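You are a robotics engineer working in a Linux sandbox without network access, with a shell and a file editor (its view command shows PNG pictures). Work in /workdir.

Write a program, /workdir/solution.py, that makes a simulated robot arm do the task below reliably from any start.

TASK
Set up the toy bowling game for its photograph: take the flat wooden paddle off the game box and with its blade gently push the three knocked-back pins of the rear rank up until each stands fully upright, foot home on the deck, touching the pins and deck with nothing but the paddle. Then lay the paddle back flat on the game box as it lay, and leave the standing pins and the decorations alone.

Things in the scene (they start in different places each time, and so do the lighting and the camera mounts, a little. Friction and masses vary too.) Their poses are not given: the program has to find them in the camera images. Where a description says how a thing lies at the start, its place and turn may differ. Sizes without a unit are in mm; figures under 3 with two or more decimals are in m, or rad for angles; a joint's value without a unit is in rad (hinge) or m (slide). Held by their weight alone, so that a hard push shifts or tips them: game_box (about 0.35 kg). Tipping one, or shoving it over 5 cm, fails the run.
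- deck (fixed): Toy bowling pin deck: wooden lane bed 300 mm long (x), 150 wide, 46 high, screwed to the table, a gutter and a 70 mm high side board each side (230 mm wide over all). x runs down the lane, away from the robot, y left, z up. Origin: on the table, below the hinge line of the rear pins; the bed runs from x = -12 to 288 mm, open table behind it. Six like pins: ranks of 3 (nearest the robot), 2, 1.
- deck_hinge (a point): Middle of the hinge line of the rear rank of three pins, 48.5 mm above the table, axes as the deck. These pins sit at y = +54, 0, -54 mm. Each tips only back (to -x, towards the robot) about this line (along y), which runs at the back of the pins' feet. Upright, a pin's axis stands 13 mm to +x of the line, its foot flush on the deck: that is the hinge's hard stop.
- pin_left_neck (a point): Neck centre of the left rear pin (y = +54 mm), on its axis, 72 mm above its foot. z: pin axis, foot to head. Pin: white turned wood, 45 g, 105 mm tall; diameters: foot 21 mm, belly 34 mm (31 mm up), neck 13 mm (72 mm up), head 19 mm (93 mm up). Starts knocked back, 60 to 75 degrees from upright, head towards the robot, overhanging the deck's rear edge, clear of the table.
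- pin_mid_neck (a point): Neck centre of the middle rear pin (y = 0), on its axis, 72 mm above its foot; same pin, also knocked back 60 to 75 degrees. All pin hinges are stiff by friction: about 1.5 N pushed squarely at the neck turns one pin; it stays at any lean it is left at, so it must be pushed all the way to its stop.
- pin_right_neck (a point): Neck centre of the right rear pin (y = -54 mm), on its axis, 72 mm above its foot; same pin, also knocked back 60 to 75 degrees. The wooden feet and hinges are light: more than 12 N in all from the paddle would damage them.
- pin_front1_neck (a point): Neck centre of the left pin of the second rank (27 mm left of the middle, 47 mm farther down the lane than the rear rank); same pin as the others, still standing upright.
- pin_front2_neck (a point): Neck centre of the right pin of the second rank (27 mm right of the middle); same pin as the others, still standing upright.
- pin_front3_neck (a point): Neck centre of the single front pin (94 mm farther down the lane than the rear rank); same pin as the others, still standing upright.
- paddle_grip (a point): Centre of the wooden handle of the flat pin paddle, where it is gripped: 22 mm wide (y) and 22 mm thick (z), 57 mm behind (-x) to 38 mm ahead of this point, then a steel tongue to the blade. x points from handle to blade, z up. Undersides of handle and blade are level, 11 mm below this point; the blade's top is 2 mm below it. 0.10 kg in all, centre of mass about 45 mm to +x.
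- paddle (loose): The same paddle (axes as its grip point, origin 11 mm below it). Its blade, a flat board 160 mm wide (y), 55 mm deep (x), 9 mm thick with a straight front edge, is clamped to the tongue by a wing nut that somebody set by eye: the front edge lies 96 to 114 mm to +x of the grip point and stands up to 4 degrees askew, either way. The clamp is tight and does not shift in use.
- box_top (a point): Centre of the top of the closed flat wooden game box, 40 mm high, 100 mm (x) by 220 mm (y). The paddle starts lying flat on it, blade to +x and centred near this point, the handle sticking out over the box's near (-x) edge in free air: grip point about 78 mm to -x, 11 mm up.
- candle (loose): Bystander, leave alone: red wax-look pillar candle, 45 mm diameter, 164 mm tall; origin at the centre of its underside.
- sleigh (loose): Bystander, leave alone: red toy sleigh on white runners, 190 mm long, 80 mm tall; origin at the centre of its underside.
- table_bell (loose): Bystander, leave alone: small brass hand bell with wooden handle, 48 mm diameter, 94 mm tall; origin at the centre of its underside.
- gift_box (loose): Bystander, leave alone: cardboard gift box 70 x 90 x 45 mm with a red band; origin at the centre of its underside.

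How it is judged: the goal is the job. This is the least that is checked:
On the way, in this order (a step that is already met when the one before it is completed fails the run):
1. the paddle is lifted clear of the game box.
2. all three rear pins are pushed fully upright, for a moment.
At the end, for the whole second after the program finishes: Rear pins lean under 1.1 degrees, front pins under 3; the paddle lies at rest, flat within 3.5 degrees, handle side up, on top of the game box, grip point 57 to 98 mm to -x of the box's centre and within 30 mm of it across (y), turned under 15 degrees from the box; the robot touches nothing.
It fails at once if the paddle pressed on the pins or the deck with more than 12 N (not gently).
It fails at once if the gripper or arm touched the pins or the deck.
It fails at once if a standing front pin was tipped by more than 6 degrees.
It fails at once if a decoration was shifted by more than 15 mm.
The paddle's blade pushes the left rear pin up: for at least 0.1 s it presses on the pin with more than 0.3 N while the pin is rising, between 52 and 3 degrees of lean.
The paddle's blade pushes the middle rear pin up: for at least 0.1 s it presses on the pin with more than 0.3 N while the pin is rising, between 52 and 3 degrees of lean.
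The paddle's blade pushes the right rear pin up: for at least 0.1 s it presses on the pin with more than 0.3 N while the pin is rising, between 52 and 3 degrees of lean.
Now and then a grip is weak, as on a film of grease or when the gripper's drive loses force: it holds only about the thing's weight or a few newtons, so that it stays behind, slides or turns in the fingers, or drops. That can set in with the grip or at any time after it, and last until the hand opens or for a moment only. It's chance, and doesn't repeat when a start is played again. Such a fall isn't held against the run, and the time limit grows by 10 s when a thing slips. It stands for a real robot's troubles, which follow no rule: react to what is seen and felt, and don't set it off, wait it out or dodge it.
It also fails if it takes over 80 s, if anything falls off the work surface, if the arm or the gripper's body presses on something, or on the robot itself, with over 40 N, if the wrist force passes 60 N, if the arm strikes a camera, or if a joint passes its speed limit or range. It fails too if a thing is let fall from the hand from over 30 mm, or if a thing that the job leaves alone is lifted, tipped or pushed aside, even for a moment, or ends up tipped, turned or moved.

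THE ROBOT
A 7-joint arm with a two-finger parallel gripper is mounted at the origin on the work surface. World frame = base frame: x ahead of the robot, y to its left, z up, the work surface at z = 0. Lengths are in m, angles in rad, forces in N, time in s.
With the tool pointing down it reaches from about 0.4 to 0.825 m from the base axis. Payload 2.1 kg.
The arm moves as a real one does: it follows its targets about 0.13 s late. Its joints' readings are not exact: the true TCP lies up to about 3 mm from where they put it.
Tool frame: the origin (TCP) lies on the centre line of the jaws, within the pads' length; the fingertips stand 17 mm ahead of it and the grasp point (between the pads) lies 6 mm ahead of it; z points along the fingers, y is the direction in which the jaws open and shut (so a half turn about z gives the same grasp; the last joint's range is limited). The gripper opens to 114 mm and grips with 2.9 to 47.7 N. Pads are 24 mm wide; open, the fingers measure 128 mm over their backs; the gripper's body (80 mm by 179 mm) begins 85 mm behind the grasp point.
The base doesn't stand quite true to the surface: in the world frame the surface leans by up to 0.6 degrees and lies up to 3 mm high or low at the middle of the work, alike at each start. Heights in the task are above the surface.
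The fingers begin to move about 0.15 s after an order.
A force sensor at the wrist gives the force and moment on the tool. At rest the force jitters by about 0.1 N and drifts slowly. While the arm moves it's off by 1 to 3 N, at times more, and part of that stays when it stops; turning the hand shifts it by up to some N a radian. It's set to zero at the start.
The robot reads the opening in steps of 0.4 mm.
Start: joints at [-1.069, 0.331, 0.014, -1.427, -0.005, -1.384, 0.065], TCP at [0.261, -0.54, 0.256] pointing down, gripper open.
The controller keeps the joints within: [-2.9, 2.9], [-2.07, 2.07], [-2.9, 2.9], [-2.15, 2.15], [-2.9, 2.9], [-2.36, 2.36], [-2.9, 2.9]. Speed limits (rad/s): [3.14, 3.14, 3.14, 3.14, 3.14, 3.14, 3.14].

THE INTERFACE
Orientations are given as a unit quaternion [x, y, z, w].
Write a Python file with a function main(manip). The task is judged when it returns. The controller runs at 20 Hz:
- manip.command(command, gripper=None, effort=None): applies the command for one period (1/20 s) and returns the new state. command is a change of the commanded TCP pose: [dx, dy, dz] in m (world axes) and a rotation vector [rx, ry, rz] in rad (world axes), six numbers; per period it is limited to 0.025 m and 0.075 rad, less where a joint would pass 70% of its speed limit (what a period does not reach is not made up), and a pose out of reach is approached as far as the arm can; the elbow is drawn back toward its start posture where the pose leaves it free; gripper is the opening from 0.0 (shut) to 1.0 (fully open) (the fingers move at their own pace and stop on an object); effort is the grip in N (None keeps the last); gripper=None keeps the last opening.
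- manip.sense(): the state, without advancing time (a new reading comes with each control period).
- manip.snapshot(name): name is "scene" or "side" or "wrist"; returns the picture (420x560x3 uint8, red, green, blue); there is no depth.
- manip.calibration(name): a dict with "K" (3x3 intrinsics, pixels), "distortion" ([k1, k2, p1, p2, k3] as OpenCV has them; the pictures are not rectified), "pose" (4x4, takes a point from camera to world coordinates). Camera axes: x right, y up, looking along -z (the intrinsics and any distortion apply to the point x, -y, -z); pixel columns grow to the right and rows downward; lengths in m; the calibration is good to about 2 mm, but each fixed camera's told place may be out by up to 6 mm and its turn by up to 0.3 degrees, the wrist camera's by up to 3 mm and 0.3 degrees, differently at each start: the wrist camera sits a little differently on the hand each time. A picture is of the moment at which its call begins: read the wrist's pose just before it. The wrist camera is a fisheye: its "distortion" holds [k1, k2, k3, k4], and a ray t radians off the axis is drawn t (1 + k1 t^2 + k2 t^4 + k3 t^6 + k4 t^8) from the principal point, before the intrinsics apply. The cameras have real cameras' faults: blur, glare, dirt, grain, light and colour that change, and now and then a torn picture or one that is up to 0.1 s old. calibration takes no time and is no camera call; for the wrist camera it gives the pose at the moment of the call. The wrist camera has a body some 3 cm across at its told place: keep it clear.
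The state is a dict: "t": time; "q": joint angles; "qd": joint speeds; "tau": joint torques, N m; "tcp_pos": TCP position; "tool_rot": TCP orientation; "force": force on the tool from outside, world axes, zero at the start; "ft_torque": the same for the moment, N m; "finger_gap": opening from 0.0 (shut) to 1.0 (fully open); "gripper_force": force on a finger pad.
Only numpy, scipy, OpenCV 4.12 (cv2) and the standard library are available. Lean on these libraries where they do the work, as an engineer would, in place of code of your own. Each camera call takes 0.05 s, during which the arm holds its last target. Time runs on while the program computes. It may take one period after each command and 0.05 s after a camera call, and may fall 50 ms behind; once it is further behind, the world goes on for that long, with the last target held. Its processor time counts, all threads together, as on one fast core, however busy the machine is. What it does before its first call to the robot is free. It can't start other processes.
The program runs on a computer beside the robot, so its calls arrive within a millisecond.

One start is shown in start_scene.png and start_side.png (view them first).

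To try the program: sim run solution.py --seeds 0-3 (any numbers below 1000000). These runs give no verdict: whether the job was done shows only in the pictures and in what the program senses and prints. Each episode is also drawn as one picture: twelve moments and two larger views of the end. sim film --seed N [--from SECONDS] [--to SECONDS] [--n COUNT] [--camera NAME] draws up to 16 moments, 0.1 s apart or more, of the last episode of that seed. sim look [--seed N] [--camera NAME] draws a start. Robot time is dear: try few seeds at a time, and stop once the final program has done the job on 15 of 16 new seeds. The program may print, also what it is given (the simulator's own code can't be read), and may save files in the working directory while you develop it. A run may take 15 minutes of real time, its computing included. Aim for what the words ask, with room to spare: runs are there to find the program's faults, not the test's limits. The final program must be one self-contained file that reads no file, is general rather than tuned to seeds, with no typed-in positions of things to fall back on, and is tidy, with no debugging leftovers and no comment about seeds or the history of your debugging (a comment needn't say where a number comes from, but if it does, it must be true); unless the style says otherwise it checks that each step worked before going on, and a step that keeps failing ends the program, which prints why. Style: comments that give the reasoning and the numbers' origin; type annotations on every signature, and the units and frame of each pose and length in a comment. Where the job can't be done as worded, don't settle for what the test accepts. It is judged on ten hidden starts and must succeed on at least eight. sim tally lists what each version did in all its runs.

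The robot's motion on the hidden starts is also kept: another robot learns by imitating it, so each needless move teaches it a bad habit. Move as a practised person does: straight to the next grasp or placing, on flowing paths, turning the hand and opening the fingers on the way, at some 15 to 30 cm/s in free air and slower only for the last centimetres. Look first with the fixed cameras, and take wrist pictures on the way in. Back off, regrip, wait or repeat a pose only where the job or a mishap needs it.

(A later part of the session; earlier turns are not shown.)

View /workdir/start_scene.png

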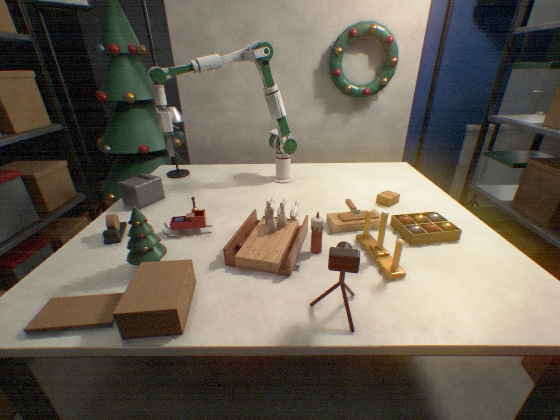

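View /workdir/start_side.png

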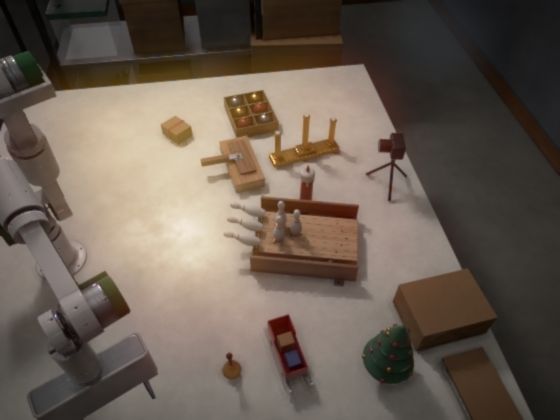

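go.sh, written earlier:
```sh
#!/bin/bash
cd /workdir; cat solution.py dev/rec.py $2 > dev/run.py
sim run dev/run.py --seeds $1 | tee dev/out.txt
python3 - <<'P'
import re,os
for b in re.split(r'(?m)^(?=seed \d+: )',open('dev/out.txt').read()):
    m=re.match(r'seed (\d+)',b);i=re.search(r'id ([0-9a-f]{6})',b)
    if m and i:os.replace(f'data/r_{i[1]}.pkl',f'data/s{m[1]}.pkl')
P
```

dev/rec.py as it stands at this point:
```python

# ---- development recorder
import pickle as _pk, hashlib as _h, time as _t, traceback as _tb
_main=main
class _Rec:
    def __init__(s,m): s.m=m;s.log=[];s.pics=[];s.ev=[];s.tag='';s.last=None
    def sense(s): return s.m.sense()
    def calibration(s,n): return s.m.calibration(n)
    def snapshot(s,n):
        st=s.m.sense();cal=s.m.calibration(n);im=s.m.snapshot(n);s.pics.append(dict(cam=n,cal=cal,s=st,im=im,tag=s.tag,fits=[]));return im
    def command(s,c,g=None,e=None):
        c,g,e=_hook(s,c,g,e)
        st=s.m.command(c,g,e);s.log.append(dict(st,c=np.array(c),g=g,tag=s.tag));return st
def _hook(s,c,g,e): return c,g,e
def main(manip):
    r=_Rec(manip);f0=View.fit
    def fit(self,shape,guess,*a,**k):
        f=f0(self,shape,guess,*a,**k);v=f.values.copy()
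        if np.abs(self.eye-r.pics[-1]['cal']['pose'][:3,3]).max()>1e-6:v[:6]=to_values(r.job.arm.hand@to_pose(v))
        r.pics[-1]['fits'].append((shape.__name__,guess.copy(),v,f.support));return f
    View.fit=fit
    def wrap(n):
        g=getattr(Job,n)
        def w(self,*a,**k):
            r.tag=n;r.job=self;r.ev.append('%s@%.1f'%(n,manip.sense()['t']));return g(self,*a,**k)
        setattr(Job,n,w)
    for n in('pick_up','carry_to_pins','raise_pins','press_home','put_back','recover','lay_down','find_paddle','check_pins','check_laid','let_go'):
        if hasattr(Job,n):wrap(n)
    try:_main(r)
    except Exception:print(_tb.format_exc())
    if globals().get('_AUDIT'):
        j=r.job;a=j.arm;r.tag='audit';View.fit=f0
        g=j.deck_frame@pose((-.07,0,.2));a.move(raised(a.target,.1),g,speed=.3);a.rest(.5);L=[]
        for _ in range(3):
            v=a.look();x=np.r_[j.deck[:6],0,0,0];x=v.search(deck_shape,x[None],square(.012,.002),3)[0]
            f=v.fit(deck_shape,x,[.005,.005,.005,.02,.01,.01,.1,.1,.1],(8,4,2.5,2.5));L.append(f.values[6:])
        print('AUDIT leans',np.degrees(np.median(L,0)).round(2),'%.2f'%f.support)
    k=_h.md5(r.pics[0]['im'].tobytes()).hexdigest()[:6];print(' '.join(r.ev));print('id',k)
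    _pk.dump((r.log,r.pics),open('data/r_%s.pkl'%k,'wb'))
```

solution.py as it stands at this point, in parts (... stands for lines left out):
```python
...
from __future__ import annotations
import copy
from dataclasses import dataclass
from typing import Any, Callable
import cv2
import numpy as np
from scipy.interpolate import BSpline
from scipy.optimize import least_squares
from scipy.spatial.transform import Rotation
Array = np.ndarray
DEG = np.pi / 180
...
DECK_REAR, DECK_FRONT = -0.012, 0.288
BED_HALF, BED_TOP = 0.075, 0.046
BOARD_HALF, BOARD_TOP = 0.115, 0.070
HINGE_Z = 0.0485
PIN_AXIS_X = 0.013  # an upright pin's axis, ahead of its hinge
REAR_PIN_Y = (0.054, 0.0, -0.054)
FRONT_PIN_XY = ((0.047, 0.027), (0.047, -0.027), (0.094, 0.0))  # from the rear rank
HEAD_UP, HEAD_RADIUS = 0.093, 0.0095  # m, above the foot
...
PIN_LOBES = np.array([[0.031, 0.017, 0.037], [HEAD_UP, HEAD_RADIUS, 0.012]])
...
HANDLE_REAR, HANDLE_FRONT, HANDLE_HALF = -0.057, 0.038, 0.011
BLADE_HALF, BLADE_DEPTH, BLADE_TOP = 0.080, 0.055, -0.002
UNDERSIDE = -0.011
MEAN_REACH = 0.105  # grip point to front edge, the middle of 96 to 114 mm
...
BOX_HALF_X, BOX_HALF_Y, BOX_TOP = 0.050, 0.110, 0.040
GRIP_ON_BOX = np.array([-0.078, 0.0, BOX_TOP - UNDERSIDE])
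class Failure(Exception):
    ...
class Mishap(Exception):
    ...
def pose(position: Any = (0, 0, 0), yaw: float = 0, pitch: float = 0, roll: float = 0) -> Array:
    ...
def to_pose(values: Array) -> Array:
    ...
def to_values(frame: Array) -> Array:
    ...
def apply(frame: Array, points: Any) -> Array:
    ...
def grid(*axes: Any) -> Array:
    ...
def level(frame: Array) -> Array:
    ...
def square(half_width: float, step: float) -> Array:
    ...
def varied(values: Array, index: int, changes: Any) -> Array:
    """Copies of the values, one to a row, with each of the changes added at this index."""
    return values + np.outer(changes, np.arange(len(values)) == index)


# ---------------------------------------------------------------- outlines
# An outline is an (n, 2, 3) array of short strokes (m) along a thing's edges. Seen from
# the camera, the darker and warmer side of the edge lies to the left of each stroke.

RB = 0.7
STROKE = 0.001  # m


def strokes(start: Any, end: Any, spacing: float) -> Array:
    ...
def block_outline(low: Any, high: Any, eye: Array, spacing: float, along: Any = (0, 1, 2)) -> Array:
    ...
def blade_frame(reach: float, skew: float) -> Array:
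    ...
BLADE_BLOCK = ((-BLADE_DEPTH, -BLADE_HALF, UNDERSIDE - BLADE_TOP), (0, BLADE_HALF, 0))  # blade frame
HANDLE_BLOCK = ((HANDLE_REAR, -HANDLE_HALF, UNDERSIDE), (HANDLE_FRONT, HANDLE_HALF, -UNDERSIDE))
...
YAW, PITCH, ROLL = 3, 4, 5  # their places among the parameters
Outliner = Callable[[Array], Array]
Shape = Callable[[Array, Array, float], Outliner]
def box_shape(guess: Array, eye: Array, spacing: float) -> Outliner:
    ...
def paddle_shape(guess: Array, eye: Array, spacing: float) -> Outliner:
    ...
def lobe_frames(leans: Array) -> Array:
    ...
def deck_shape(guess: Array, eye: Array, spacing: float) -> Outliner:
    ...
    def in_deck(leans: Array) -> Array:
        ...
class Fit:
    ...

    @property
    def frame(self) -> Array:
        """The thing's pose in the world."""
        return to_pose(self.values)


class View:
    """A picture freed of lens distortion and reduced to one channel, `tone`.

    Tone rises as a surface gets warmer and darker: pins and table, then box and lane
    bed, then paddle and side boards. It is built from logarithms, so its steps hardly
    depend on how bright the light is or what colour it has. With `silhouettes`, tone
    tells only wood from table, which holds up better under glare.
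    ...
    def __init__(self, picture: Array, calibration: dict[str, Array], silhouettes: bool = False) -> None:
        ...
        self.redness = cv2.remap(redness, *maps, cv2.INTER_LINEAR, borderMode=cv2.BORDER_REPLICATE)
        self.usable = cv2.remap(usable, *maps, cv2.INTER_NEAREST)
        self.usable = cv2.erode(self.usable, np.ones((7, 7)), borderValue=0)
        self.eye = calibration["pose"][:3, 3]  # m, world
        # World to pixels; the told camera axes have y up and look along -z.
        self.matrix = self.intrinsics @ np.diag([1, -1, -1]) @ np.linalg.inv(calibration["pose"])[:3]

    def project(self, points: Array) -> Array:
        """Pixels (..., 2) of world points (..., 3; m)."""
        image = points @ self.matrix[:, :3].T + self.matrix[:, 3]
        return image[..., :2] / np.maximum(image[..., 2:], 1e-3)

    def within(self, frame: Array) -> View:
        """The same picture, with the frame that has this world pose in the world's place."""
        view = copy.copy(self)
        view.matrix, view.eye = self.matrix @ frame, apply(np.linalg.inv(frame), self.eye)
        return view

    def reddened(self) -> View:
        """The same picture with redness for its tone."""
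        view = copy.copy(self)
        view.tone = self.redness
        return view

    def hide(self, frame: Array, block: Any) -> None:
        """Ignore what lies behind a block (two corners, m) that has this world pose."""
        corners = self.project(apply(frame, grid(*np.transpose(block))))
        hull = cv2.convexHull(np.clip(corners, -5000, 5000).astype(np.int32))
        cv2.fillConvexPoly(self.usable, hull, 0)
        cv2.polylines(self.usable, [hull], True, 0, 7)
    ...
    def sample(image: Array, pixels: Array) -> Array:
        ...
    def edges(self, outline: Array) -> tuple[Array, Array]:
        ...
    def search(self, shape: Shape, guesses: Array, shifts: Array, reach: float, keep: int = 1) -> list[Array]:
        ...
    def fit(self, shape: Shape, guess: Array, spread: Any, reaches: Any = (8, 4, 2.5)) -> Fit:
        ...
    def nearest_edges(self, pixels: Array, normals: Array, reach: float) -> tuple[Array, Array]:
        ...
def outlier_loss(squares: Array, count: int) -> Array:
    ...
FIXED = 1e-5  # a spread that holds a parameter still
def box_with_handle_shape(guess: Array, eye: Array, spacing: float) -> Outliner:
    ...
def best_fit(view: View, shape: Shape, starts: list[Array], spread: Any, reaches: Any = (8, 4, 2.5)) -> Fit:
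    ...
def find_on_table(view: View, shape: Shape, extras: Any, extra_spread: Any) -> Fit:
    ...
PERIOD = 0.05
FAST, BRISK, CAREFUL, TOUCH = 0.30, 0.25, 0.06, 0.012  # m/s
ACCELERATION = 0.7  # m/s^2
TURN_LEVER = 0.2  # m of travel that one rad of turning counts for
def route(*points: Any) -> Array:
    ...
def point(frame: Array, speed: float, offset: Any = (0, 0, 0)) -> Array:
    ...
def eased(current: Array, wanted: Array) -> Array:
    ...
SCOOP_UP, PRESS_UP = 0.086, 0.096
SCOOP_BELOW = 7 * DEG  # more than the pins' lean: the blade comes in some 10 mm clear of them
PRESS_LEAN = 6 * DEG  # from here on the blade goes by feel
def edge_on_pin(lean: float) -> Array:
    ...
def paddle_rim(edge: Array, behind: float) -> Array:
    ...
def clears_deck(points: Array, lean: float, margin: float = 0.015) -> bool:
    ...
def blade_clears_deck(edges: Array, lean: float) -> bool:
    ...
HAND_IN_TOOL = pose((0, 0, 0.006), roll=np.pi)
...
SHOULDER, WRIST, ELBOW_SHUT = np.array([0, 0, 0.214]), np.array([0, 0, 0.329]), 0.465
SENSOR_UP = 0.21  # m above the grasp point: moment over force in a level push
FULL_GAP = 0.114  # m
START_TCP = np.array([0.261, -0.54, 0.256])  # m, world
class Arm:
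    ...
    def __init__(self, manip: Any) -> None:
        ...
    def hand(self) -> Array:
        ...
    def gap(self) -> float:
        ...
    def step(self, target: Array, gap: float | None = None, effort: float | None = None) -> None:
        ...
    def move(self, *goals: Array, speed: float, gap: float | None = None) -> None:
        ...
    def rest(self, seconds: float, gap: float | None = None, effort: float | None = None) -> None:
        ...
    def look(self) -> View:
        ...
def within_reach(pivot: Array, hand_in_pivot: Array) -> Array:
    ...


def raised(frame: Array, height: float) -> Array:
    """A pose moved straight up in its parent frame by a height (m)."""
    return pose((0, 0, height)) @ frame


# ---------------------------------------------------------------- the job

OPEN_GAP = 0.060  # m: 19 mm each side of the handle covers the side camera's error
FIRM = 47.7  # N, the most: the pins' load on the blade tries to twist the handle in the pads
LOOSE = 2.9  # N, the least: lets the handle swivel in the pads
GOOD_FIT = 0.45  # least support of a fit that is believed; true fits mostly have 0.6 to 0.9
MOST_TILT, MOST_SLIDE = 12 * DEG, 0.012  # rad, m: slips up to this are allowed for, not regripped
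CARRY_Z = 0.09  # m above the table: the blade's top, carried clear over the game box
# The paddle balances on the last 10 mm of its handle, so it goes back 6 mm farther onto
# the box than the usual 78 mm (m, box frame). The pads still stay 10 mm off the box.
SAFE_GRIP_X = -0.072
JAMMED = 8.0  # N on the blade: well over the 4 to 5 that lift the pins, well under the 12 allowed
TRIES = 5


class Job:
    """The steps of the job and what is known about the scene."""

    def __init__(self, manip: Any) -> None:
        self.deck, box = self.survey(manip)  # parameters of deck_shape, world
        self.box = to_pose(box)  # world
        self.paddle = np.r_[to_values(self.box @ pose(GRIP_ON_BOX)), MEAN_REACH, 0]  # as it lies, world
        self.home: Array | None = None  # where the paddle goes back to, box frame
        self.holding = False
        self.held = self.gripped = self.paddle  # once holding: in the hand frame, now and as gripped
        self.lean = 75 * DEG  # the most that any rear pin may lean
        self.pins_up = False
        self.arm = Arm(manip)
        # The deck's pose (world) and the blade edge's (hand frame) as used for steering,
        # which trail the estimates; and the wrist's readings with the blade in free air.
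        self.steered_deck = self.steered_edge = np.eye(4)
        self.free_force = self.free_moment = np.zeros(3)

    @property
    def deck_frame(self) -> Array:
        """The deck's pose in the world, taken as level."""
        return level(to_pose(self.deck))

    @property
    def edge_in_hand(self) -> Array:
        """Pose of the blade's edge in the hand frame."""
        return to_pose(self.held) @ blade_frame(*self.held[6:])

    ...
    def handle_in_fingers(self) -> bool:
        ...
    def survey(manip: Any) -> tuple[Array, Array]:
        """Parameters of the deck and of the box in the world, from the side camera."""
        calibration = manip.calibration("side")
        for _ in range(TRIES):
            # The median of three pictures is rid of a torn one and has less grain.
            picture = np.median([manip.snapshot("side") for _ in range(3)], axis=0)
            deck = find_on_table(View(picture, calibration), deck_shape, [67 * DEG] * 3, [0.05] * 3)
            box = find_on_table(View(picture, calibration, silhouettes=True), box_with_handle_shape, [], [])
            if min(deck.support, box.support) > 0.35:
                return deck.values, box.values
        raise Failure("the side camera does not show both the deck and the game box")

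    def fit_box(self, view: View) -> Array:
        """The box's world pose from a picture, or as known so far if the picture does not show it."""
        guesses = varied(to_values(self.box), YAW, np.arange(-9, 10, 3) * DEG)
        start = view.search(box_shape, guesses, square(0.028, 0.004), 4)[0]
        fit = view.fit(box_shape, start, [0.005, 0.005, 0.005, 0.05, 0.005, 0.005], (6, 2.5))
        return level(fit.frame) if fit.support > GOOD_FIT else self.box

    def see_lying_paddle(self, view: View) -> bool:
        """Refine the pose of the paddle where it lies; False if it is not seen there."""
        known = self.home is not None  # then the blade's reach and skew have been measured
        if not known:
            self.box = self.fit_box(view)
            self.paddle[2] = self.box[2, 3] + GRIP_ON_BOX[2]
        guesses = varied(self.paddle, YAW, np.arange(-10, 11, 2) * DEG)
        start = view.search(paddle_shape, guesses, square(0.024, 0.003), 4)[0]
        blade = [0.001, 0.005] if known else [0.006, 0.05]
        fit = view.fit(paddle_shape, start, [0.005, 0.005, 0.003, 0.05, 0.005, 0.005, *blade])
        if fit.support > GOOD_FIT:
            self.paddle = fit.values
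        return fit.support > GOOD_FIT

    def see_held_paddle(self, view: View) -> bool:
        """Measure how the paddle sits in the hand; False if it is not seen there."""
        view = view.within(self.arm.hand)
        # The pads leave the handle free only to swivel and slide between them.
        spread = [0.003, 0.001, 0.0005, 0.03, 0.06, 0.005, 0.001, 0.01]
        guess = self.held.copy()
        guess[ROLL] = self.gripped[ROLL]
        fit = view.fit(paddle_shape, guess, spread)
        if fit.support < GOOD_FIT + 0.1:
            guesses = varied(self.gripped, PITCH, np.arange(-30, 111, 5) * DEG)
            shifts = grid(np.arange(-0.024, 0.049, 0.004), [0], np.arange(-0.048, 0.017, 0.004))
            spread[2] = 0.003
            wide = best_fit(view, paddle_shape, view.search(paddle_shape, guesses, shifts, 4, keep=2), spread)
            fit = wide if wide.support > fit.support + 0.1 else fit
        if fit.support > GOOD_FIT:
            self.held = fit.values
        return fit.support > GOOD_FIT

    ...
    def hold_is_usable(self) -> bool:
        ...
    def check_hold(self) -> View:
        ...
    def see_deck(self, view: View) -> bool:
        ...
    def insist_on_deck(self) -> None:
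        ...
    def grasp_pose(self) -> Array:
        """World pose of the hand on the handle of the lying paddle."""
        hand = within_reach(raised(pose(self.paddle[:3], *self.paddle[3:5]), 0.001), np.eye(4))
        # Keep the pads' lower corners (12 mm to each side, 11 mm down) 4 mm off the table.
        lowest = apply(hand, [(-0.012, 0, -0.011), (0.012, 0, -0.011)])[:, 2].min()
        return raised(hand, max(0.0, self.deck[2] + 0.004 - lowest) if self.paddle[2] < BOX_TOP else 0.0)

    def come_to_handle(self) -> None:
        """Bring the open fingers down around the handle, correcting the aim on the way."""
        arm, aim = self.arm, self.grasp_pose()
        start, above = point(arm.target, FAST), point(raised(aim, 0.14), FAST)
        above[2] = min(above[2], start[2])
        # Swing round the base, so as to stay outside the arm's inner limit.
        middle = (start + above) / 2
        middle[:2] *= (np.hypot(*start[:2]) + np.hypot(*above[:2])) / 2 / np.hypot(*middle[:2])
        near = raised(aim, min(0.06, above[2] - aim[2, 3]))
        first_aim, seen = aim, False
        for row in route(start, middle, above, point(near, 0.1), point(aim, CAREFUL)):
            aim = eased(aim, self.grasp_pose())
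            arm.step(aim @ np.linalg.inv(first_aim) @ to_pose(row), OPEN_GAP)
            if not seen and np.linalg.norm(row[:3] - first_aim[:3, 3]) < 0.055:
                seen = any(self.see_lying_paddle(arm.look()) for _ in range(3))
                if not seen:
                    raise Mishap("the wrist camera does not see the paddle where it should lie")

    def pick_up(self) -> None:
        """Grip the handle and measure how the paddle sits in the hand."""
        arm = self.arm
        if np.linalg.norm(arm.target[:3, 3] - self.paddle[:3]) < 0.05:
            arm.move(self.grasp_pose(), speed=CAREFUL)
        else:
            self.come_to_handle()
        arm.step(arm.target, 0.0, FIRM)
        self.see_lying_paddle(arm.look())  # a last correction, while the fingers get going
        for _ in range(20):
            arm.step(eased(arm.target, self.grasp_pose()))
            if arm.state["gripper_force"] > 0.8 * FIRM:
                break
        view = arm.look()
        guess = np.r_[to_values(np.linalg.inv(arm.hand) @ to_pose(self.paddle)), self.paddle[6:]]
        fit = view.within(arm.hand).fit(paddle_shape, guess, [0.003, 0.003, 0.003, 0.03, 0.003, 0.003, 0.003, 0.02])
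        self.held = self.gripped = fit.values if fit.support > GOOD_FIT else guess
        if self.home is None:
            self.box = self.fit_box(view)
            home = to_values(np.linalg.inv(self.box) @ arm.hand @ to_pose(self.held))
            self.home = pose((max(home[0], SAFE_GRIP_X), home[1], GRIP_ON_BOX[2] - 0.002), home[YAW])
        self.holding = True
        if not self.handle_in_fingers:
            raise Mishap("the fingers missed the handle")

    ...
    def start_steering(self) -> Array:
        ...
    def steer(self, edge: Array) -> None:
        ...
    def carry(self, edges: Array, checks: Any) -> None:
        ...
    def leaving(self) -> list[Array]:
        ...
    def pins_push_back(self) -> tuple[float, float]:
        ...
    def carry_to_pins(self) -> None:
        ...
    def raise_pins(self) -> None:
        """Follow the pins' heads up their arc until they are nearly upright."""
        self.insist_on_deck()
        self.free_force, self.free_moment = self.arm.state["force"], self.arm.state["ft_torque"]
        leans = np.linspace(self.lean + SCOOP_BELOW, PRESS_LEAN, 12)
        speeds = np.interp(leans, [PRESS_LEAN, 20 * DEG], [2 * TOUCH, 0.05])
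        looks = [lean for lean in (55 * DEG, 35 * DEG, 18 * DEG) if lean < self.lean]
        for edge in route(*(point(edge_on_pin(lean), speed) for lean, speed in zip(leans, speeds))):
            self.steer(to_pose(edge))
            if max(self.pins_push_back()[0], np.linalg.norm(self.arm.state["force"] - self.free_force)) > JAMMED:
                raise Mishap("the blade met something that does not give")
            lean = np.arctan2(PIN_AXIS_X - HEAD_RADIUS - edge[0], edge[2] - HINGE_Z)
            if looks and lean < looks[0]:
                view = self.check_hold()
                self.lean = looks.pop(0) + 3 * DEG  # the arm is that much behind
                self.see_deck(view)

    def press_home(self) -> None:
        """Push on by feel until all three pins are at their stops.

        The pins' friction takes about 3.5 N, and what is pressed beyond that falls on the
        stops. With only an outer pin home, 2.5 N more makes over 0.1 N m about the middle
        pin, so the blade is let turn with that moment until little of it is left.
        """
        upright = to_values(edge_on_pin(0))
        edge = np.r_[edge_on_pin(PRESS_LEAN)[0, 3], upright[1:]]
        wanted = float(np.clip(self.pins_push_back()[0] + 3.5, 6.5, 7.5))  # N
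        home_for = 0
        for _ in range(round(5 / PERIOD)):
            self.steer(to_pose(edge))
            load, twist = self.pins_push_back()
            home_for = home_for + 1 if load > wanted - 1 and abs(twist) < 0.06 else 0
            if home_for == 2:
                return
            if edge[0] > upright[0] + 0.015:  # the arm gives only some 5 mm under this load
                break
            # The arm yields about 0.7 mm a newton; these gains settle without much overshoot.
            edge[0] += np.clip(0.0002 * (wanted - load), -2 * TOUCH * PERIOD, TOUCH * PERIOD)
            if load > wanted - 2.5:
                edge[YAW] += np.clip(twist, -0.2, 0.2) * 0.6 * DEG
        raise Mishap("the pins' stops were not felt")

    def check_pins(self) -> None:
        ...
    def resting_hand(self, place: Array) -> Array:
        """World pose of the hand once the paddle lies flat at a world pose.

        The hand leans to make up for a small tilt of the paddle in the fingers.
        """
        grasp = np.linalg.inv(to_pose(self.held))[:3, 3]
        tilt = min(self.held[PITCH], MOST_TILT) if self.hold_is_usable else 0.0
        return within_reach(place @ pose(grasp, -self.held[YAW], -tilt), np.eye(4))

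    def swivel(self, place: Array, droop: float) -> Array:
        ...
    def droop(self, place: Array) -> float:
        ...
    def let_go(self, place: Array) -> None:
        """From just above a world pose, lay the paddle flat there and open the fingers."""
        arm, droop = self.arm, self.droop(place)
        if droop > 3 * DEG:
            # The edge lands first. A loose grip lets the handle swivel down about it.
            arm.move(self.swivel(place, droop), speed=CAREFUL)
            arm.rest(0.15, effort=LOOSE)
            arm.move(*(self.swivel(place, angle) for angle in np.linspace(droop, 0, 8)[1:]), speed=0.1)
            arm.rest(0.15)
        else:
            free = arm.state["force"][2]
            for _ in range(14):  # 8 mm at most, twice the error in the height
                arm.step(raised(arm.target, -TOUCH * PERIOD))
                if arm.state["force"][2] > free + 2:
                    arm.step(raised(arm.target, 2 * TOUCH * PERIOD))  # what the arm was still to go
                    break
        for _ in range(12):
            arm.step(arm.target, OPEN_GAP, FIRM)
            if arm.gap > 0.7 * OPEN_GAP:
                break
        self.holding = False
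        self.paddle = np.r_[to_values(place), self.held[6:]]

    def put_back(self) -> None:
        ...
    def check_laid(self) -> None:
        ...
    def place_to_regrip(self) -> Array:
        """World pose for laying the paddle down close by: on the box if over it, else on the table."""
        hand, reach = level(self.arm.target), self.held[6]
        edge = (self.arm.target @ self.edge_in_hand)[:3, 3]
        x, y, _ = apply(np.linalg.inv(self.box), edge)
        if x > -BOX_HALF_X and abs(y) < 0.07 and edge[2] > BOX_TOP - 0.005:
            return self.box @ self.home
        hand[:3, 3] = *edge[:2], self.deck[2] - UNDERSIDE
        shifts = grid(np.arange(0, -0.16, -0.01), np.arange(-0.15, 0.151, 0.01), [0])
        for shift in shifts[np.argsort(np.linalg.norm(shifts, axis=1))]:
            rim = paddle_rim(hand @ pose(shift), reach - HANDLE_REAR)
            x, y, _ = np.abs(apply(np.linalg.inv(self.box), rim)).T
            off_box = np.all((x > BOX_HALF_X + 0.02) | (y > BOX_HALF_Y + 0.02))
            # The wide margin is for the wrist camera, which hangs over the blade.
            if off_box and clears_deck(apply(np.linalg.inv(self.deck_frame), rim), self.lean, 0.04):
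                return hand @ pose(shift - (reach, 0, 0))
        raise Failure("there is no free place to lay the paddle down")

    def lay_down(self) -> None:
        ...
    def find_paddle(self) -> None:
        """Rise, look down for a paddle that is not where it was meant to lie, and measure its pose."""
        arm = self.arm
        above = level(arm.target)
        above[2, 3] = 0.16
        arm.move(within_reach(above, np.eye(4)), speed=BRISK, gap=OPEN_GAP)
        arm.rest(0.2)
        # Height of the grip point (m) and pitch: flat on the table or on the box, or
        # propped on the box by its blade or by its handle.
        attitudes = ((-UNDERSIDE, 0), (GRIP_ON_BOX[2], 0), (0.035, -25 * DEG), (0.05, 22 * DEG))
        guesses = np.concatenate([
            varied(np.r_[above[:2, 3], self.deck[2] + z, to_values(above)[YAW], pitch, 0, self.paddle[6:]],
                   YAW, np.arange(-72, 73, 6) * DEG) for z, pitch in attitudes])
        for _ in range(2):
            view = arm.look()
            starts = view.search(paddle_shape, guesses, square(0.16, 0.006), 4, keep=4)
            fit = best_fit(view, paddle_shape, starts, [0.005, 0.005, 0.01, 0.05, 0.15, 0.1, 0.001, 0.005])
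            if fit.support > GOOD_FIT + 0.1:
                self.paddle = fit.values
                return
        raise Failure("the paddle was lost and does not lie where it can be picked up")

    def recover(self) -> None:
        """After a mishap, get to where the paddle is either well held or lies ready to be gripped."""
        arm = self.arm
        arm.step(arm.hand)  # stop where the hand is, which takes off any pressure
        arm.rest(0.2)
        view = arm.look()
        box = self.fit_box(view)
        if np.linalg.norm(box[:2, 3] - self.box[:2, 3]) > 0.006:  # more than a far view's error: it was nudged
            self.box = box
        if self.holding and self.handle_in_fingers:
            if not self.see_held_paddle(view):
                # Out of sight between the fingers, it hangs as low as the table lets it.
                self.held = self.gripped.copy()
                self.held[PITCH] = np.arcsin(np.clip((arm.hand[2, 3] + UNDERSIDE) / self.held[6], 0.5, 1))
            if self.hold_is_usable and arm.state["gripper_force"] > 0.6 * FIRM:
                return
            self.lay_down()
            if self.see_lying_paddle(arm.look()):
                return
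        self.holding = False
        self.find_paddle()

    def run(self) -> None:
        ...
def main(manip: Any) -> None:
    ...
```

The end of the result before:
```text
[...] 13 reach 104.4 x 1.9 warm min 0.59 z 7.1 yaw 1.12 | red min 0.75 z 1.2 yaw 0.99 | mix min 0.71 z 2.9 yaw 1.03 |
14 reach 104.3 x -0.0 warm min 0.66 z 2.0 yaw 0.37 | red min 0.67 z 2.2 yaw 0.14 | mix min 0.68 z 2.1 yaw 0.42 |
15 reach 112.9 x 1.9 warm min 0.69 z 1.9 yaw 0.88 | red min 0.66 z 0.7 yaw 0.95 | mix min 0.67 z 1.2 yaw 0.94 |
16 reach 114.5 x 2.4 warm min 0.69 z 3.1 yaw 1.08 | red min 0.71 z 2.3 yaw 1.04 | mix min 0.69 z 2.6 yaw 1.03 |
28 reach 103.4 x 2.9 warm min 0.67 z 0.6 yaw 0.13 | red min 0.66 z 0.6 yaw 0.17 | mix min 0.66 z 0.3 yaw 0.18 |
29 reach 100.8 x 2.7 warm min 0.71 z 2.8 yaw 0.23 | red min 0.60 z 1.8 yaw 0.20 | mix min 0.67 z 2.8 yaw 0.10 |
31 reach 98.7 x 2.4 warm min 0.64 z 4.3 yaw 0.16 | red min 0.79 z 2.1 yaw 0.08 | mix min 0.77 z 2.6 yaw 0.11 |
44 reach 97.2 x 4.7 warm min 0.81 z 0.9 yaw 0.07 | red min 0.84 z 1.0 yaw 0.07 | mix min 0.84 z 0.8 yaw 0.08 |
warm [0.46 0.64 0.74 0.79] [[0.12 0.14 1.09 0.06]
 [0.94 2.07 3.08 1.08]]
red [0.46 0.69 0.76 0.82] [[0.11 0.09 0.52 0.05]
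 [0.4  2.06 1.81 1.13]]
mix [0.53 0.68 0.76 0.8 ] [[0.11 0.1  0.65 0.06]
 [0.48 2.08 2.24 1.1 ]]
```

```bash
cd /workdir; python3 dev/show.py 6 | grep paddle; python3 - <<'E'
import pickle
for k in list(range(1,17))+[28,31]:
    log,_=pickle.load(open(f'/workdir/data/s{k}.pkl','rb'))
    print(k,[(round(s['t'],2),round(s['gripper_force'])) for s in log if s['tag'] in('carry_to_pins','raise_pins','press_home','put_back','check_pins') and s['gripper_force']<44],sorted({round(s['finger_gap']*114,1) for s in log if s['tag'] in('carry_to_pins','raise_pins','put_back')}))
E
```

View /workdir/pics/a.png

```text
4.28 pick_up paddle in hand [ -4.2   1.4 -65.6  -3.   -0.    0.3] [108.4  -2.4] edge W [676.4 296.6  51.1  13.7  -0.2   0.4] 0.69
5.08 pick_up paddle in hand [-6.5  0.2 -5.9 -0.  -0.2  0.9] [113.8  -3.2] edge W [675.9 296.   48.4  12.9  -0.3   0.9] 0.74
5.53 pick_up paddle in hand [-0.6 -1.1  0.6 -0.6 -0.3  0.7] [113.3  -2.8] edge W [675.4 296.9  48.3  12.6  -0.4   0.9] 0.68
6.08 carry_to paddle in hand [-0.9 -1.   0.4 -0.5  0.2  0.5] [112.3  -2.1] edge W [647.  281.   78.5  11.2   0.    0.1] 0.83
6.83 carry_to paddle in hand [-0.6 -0.8  0.2 -0.4  1.6  0.6] [111.8  -1.8] edge W [497.  195.1  81.6  -2.4   1.6  -0. ] 0.83
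6.88 carry_to paddle in hand [ 0.4 -0.7 -0.3 -0.7  6.8  0.8] [110.6  -1.4] edge W [487.3 186.8  69.8  -3.4   7.3   0.1] 0.82
7.17 carry_to paddle in hand [ 0.4 -0.8 -0.8 -0.7  6.   0.8] [110.4  -1.5] edge W [464.  147.8  68.7  -8.4  10.6   0.1] 0.84
8.22 raise_pi paddle in hand [ 0.4 -0.5 -0.8 -1.   6.   1. ] [110.3  -1.2] edge W [553.7  58.3  64.4 -15.4   0.6   0.2] 0.81
9.12 raise_pi paddle in hand [ 0.5 -0.5 -0.9 -0.9  6.4  1.1] [110.2  -1.2] edge W [565.2  45.6  88.5 -13.5   0.8  -0. ] 0.76
9.78 raise_pi paddle in hand [ 0.4 -0.3 -1.  -1.2  6.1  1.2] [110.4  -0.9] edge W [587.6  40.2 114.8 -13.7  -0.4   0.2] 0.81
10.38 raise_pi paddle in hand [ 0.3 -0.3 -1.1 -1.2  5.9  1.2] [110.4  -0.9] edge W [607.8  35.2 130.1 -13.5  -0.3   0. ] 0.76
12.68 check_pi paddle in hand [ 0.3 -0.6 -1.2 -1.   5.8  1.2] [110.5  -1.2] edge W [624.2  30.3 140.  -13.7  -0.4   0.1] 0.74
13.47 put_back paddle in hand [ 0.2 -0.3 -1.5 -1.3  5.4  1.2] [110.5  -0.9] edge W [612.3 124.1 127.8  -3.9  -0.4   0.3] 0.82
14.47 put_back paddle in hand [ 0.2 -0.6 -1.6 -1.1  5.   1. ] [110.8  -0.7] edge W [676.7 293.2  80.4  13.8  -0.4   1.1] 0.71
16.48 check_la paddle in hand [ -1.9  -0.6 -64.1  -0.9   4.6  -0.1] [111.6  -1.1] edge W [689.  302.9  46.   14.   -0.3   0.2] 0.63
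1 [] [21.7, 22.1]
2 [] [22.1]
3 [] [22.1]
4 [] [21.7]
5 [] [22.1]
6 [(6.83, 27)] [22.1]
7 [] [22.1]
8 [] [22.1]
9 [] [22.1]
10 [] [21.7]
11 [] [22.1]
12 [] [22.1]
13 [] [22.1]
14 [] [22.1]
15 [] [21.7, 22.1]
16 [] [22.1]
28 [] [21.7]
31 [] [22.1]
```

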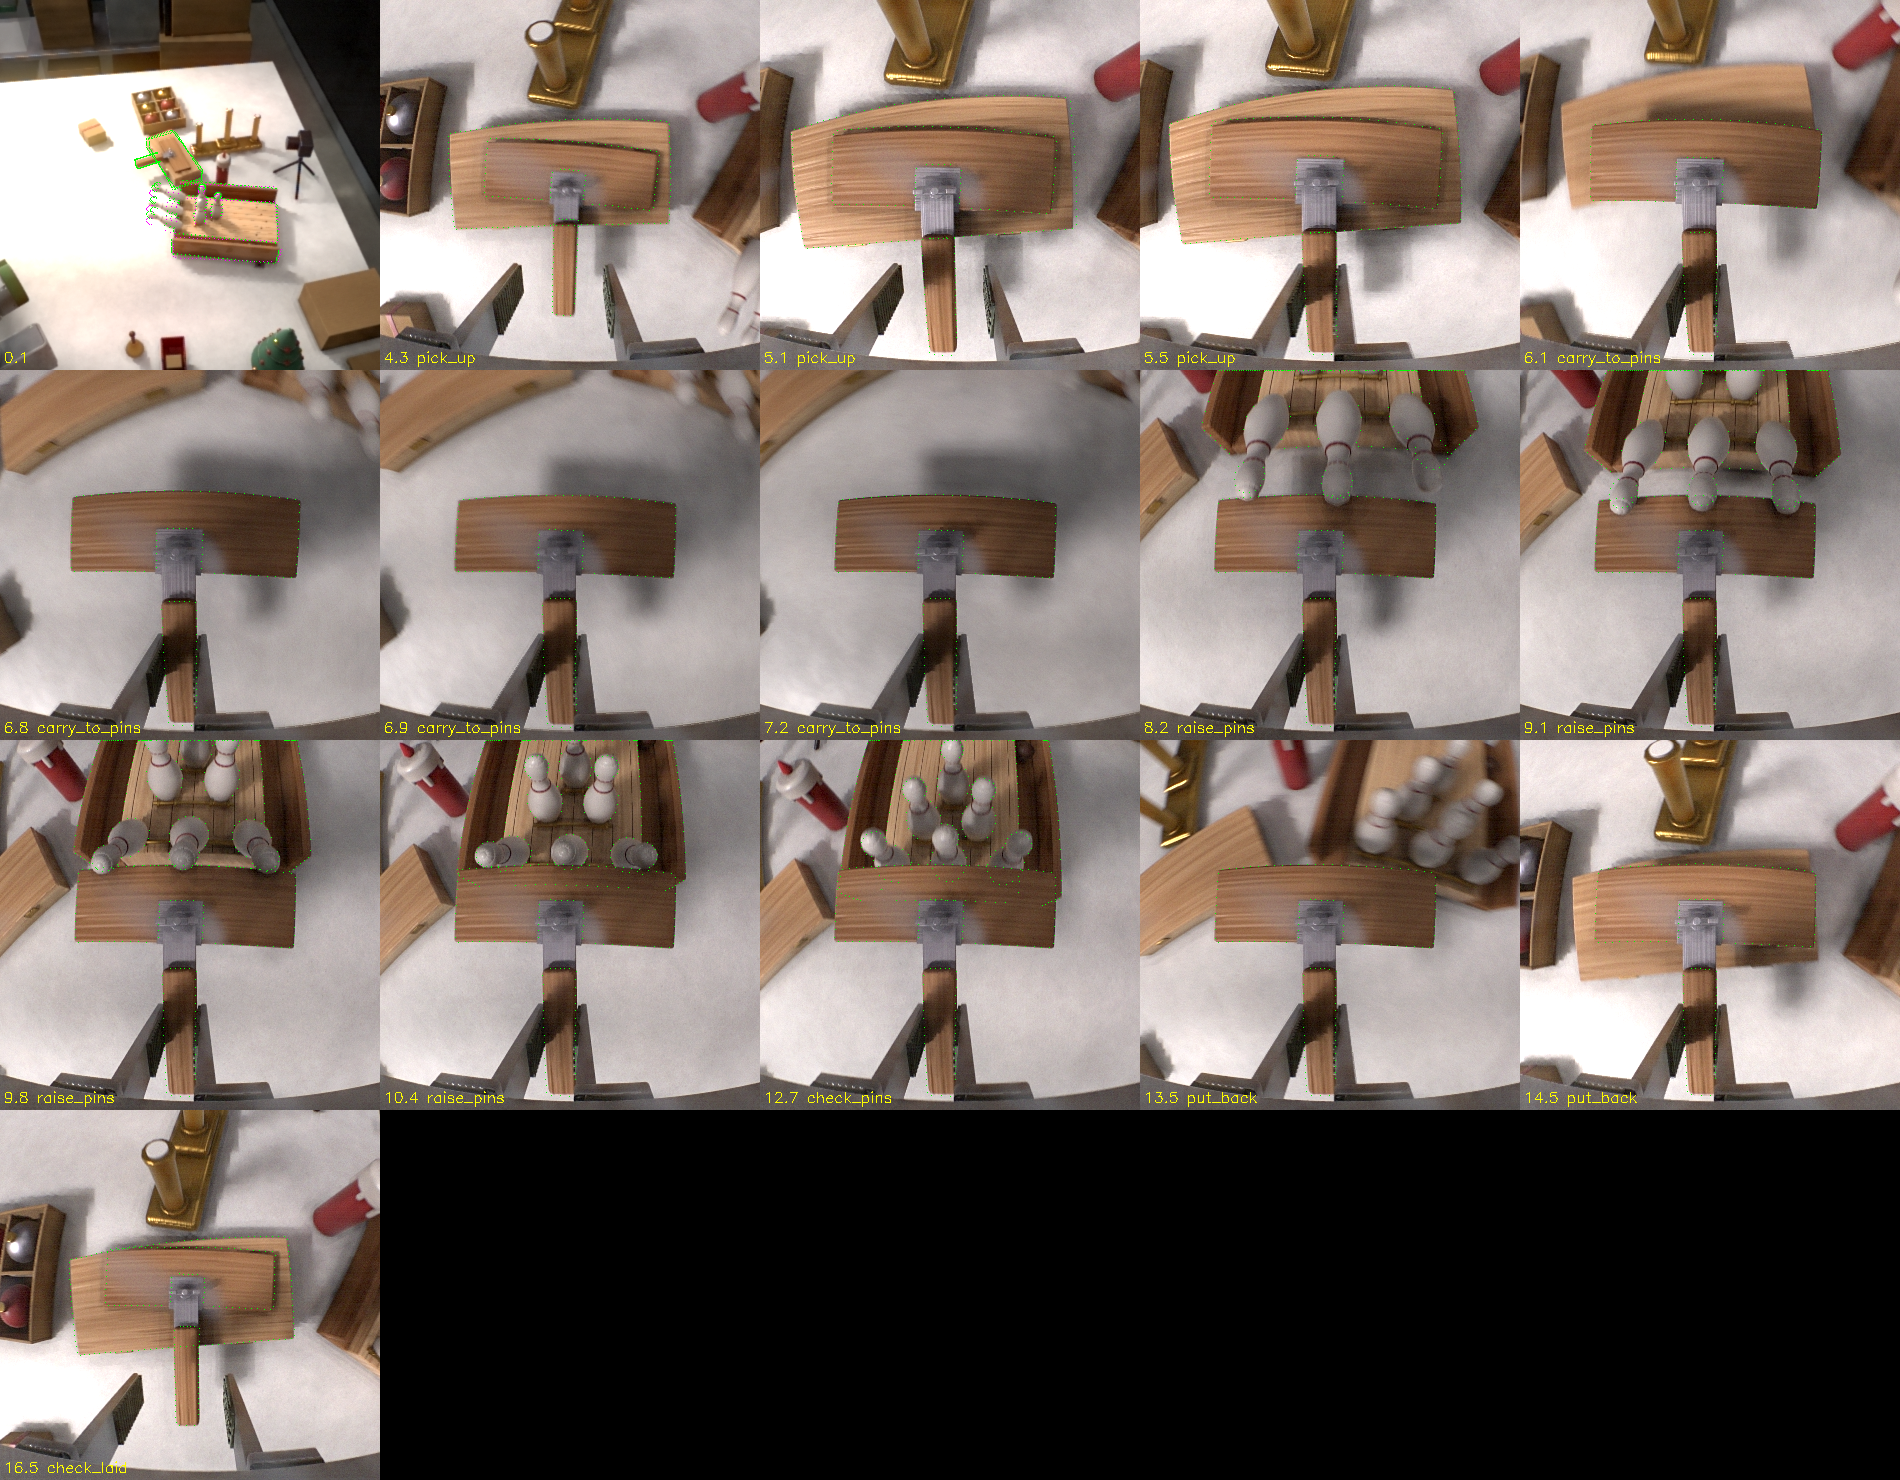

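```bash
cd /workdir; python3 - <<'E'
def rep(a,b):
    global s
    assert a in s,a
    s=s.replace(a,b)
s=open('/workdir/dev/head.py').read()
rep("RB = 0.7\n","")
a=s.index("class View:");b=s.index("    def project(")
s=s[:a]+'''# Weights of log red, green and blue that make a picture's `tone`. Steps in a logarithm
# hardly depend on how bright the light is or what colour it has.
# Warmth and some darkness: rises from pins and table, to box and lane bed, to side boards.
WOOD = np.array([1.0, -0.4, -0.9])
# Red against yellow: sets the paddle off from the box as well, even under sheen or shadow.
REDNESS = np.array([1.5, -2.2, 0.7])


class View:
    """A picture freed of lens distortion and reduced to one channel, `tone`, WOOD at first."""

    def __init__(self, picture: Array, calibration: dict[str, Array]) -> None:
        lens, distortion = calibration["K"], calibration["distortion"]
        straight, size = lens.copy(), picture.shape[1::-1]
        usable = np.ones(picture.shape[:2], np.uint8)
        if len(distortion) == 4:  # the wrist camera
            usable[350:] = 0  # these rows show the gripper's body
            straight[:2, 2], size = (380, 340), (760, 480)  # straightened, a fisheye needs more room
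            self.maps = cv2.fisheye.initUndistortRectifyMap(lens, distortion, None, straight, size, cv2.CV_32FC1)
        else:
            self.maps = cv2.initUndistortRectifyMap(lens, distortion, None, straight, size, cv2.CV_32FC1)
        colour = cv2.GaussianBlur(picture.astype(np.float32), (0, 0), 0.7)
        self.logs = np.log(colour + 0.1 * np.median(colour[::4, ::4]) + 2)  # the offset tames grain in the dark
        self.tone = self.straightened(cv2.transform(self.logs, WOOD[None]))
        self.usable = cv2.erode(cv2.remap(usable, *self.maps, cv2.INTER_NEAREST), np.ones((7, 7)), borderValue=0)
        self.eye = calibration["pose"][:3, 3]  # m, world
        # World to pixels; the told camera axes have y up and look along -z.
        self.matrix = straight @ np.diag([1, -1, -1]) @ np.linalg.inv(calibration["pose"])[:3]

    def straightened(self, channel: Array) -> Array:
        """A channel of the raw picture with the lens distortion taken out."""
        return cv2.remap(channel, *self.maps, cv2.INTER_LINEAR, borderMode=cv2.BORDER_REPLICATE)

    def reddened(self) -> View:
        """The same picture with REDNESS for its tone, smoothed once more as that is grainy."""
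        view = copy.copy(self)
        view.tone = self.straightened(cv2.GaussianBlur(cv2.transform(self.logs, REDNESS[None]), (0, 0), 0.7))
        return view

    def silhouettes(self) -> View:
        """The same picture with a tone that only tells wood from table, even under glare."""
        view = copy.copy(self)
        warmth = self.logs[..., 0] - self.logs[..., 2]
        table = cv2.morphologyEx(cv2.blur(warmth, (7, 7)), cv2.MORPH_OPEN, np.ones((91, 91)))
        warmth = np.maximum(warmth - table, 0)
        view.tone = self.straightened(0.4 * warmth / (warmth + 0.2))  # saturated: no edges inside a thing
        return view

'''+s[b:]
rep('''    def reddened(self) -> View:
        """The same picture with redness for its tone."""
        view = copy.copy(self)
        view.tone = self.redness
        return view

''','')
rep("the darker and warmer side of the edge lies to the left","the side of the edge with the higher tone (see View) lies to the left")
open('/workdir/dev/head.py','w').write(s)

s=open('/workdir/dev/tail.py').read()
rep('''            picture = np.median([manip.snapshot("side") for _ in range(3)], axis=0)
            deck = find_on_table(View(picture, calibration), deck_shape, [67 * DEG] * 3, [0.05] * 3)
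            box = find_on_table(View(picture, calibration, silhouettes=True), box_with_handle_shape, [], [])
''','''            view = View(np.median([manip.snapshot("side") for _ in range(3)], axis=0), calibration)
            deck = find_on_table(view, deck_shape, [67 * DEG] * 3, [0.05] * 3)
            box = find_on_table(view.silhouettes(), box_with_handle_shape, [], [])
''')
rep("square(0.028, 0.004), 4)[0]","square(0.036, 0.004), 4)[0]")
rep('''        known = self.home is not None  # then the blade's reach and skew have been measured
        if not known:
            self.box = self.fit_box(view)
            self.paddle[2] = self.box[2, 3] + GRIP_ON_BOX[2]
        guesses''','''        view = view.reddened()
        guesses''')
rep("blade = [0.001, 0.005] if known else [0.006, 0.05]","blade = [0.006, 0.05] if self.home is None else [0.001, 0.005]  # measured by the first grip")
rep("        view = view.within(self.arm.hand)\n","        view = view.reddened().within(self.arm.hand)\n")
rep("fit = view.within(arm.hand).fit(paddle_shape, guess, [0.003, 0.003, 0.003, 0.03, 0.003, 0.003, 0.003, 0.02])",
"spread = [0.003, 0.003, 0.003, 0.03, 0.003, 0.003, 0.003, 0.02]\n        fit = view.reddened().within(arm.hand).fit(paddle_shape, guess, spread)")
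rep('''                seen = any(self.see_lying_paddle(arm.look()) for _ in range(3))
                if not seen:
                    raise Mishap("the wrist camera does not see the paddle where it should lie")
''','''                self.sight_paddle()
                seen = True
''')
rep('''    def see_held_paddle(''','''    def sight_paddle(self) -> None:
        """Take wrist pictures, usually just one, until the paddle is seen where it lies."""
        for _ in range(3):
            view = self.arm.look()
            if self.home is None:  # not yet touched, so it lies on the box as described
                self.box = self.fit_box(view)
                self.paddle[:6] = to_values(self.box @ pose(GRIP_ON_BOX))
            if self.see_lying_paddle(view):
                return
        raise Mishap("the wrist camera does not see the paddle where it should lie")

    def see_held_paddle(''')
rep('''        # Keep the pads' lower corners (12 mm to each side, 11 mm down) 4 mm off the table.
        lowest = apply(hand, [(-0.012, 0, -0.011), (0.012, 0, -0.011)])[:, 2].min()
        return raised(hand, max(0.0, self.deck[2] + 0.004 - lowest) if self.paddle[2] < BOX_TOP else 0.0)
''','''        return above_floor(hand, self.table_z)
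''')
rep('''# ---------------------------------------------------------------- the job
''','''def above_floor(hand: Array, floor: float) -> Array:
    """A world pose of the hand, raised if need be to keep the fingertips 4 mm over a height (m, world)."""
    corners = apply(hand, [(-0.012, 0, -0.011), (0.012, 0, -0.011)])
    return raised(hand, max(0.0, floor + 0.004 - corners[:, 2].min()))


# ---------------------------------------------------------------- the job
''')
rep('''    @property
    def edge_in_hand(''','''    @property
    def table_z(self) -> float:
        """The table's height (m, world) between box and deck, erring on the high side."""
        return max(self.box[2, 3], self.deck[2])

    @property
    def edge_in_hand(''')
rep('''        return within_reach(place @ pose(grasp, -self.held[YAW], -tilt), np.eye(4))
''','''        hand = within_reach(place @ pose(grasp, -self.held[YAW], -tilt), np.eye(4))
        beside_box = place[2, 3] > BOX_TOP and grasp[0] < 0.007
        return above_floor(hand, self.table_z if beside_box else place[2, 3] + UNDERSIDE)
''')
rep('''            arm.move(*(self.swivel(place, angle) for angle in np.linspace(droop, 0, 8)[1:]), speed=0.1)
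            arm.rest(0.15)
        else:
            free = arm.state["force"][2]
            for _ in range(14):  # 8 mm at most, twice the error in the height
                arm.step(raised(arm.target, -TOUCH * PERIOD))
                if arm.state["force"][2] > free + 2:
                    arm.step(raised(arm.target, 2 * TOUCH * PERIOD))  # what the arm was still to go
                    break
''','''            arm.move(*(self.swivel(place, angle) for angle in np.linspace(droop, 0, 8)[1:]), speed=0.08)
        for _ in range(14):  # down by feel, 8 mm at most: twice the error in the height
            arm.step(raised(arm.target, -TOUCH * PERIOD))
            if arm.state["force"][2] > free + 2.5:
                arm.step(raised(arm.target, 2 * TOUCH * PERIOD))  # what the arm was still to go
                break
''')
rep("        arm, droop = self.arm, self.droop(place)\n","        arm, droop = self.arm, self.droop(place)\n        free = arm.state[\"force\"][2]\n")
rep("self.deck[2] - UNDERSIDE","self.table_z - UNDERSIDE")
rep("self.deck[2] + z,","self.table_z + z,")
rep('''        arm.step(arm.hand)  # stop where the hand is, which takes off any pressure
        arm.rest(0.2)
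''','''        arm.rest(0.2)
''')
rep('''                raise Mishap("the blade met''','''                self.arm.step(self.arm.hand)  # stay where the hand is, which takes the pressure off
                raise Mishap("the blade met''')
rep('''        raise Mishap("the pins' stops''','''        self.arm.step(self.arm.hand)  # takes the pressure off
        raise Mishap("the pins' stops''')
rep("            if not self.see_held_paddle(view):\n","            if not (self.see_held_paddle(view) or self.see_held_paddle(arm.look())):\n")
rep('''            view = arm.look()
            starts =''','''            view = arm.look().reddened()
            starts =''')
open('/workdir/dev/tail.py','w').write(s)

s=open('/workdir/dev/rec.py').read()
rep("pose((-.07,0,.2))","pose((-.135,0,.19))")
rep("st=s.m.command(c,g,e);","st=_fake(s,s.m.command(c,g,e));")
rep("def sense(s): return s.m.sense()","def sense(s): return _fake(s,s.m.sense())")
rep("def _hook(s,c,g,e): return c,g,e",'''_MODE=None
def _hook(s,c,g,e):
    if _MODE is None:return c,g,e
    kind,tag,n=_MODE;st=s.__dict__.setdefault('h',dict(n=0,on=False,done=False,k=0))
    if s.tag==tag:st['n']+=1
    if st['n']>=n and not st['done'] and not st['on']:st['on']=True;s.ev.append('[%s@%.1f]'%(kind,s.m.sense()['t']))
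    if st['on']:
        st['k']+=1
        if g is not None and g>.3:st['on']=False;st['done']=True;return c,g,47.7
        if kind in('grease','drive'):e=2.9
        if kind=='brief':
            e=2.9
            if st['k']>6:e=47.7;st['on']=False;st['done']=True
        if kind=='drop':
            g=.24
            if st['k']>7:g=0;st['on']=False;st['done']=True
    return c,g,e
def _fake(s,st):
    if _MODE and _MODE[0] in('grease','brief') and s.__dict__.get('h',{}).get('on'):return dict(st,gripper_force=47.7)
    return st''')
open('/workdir/dev/rec.py','w').write(s)
E
cat dev/head.py dev/tail.py > solution.py
cat > dev/inj.sh <<'E'
#!/bin/bash
cd /workdir; echo "_MODE=('$2','$3',$4)" > dev/mode.py; dev/go.sh $1 dev/mode.py | grep -v -e drawn -e printed -e ' id ' -e '^1 run'
E
chmod +x dev/inj.sh; dev/inj.sh 10 grease carry_to_pins 1; dev/inj.sh 0 grease carry_to_pins 25; dev/inj.sh 29 grease raise_pins 35; dev/inj.sh 2 grease put_back 15
```

```text
seed 10: ran (21.23 s, 0.23 s of it while the program computed)
  peaks (forces smoothed over 0.04 s; joint_speed as a share of its limit): {'wrist_N': 7.7, 'joint_speed': 0.27}
    Trying again: the paddle slipped in the fingers.
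    Done: the pins are up and the paddle is back on the box.
    pick_up@0.4 carry_to_pins@5.2 [grease@5.2] recover@5.8 lay_down@6.0 let_go@6.6 pick_up@8.1 carry_to_pins@8.8 raise_pins@11.1 press_home@13.9 check_pins@15.2 put_back@15.8 let_go@18.5 check_laid@19.9
seed 0: ran (24.62 s, 0.33 s of it while the program computed)
  peaks (forces smoothed over 0.04 s; joint_speed as a share of its limit): {'wrist_N': 9.41, 'joint_speed': 0.27}
    Trying again: the paddle slipped in the fingers.
    Done: the pins are up and the paddle is back on the box.
    pick_up@0.5 carry_to_pins@5.5 [grease@6.7] raise_pins@7.9 recover@8.9 lay_down@9.2 let_go@10.2 pick_up@12.2 carry_to_pins@13.0 raise_pins@14.5 press_home@17.3 check_pins@18.5 put_back@19.2 let_go@21.8 check_laid@23.3
seed 29: ran (23.13 s, 0.33 s of it while the program computed)
  peaks (forces smoothed over 0.04 s; joint_speed as a share of its limit): {'wrist_N': 6.94, 'joint_speed': 0.22}
    Trying again: the paddle slipped in the fingers.
    Trying again: the wrist camera does not see the pins where they should be.
    Trying again: the wrist camera does not see the pins where they should be.
    Trying again: the wrist camera does not see the pins where they should be.
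    Stopped: the wrist camera does not see the pins where they should be, at the last of 5 tries.
    pick_up@0.4 carry_to_pins@5.4 raise_pins@8.2 [grease@10.0] recover@10.5 lay_down@10.7 let_go@11.6 pick_up@14.6 carry_to_pins@15.4 raise_pins@16.8 recover@17.0 carry_to_pins@17.2 raise_pins@18.4 recover@18.6 carry_to_pins@18.8 raise_pins@20.0 recover@20.2 carry_to_pins@20.4 raise_pins@21.6
seed 2: ran (22.64 s, 0.19 s of it while the program computed)
  peaks (forces smoothed over 0.04 s; joint_speed as a share of its limit): {'wrist_N': 9.12, 'joint_speed': 0.31}
    Trying again: the paddle slipped in the fingers.
    Done: the pins are up and the paddle is back on the box.
    pick_up@0.3 carry_to_pins@5.3 raise_pins@7.6 press_home@10.4 check_pins@11.7 put_back@12.3 [grease@13.0] recover@13.4 lay_down@13.7 let_go@14.5 pick_up@16.8 put_back@17.5 let_go@19.8 check_laid@21.3
```

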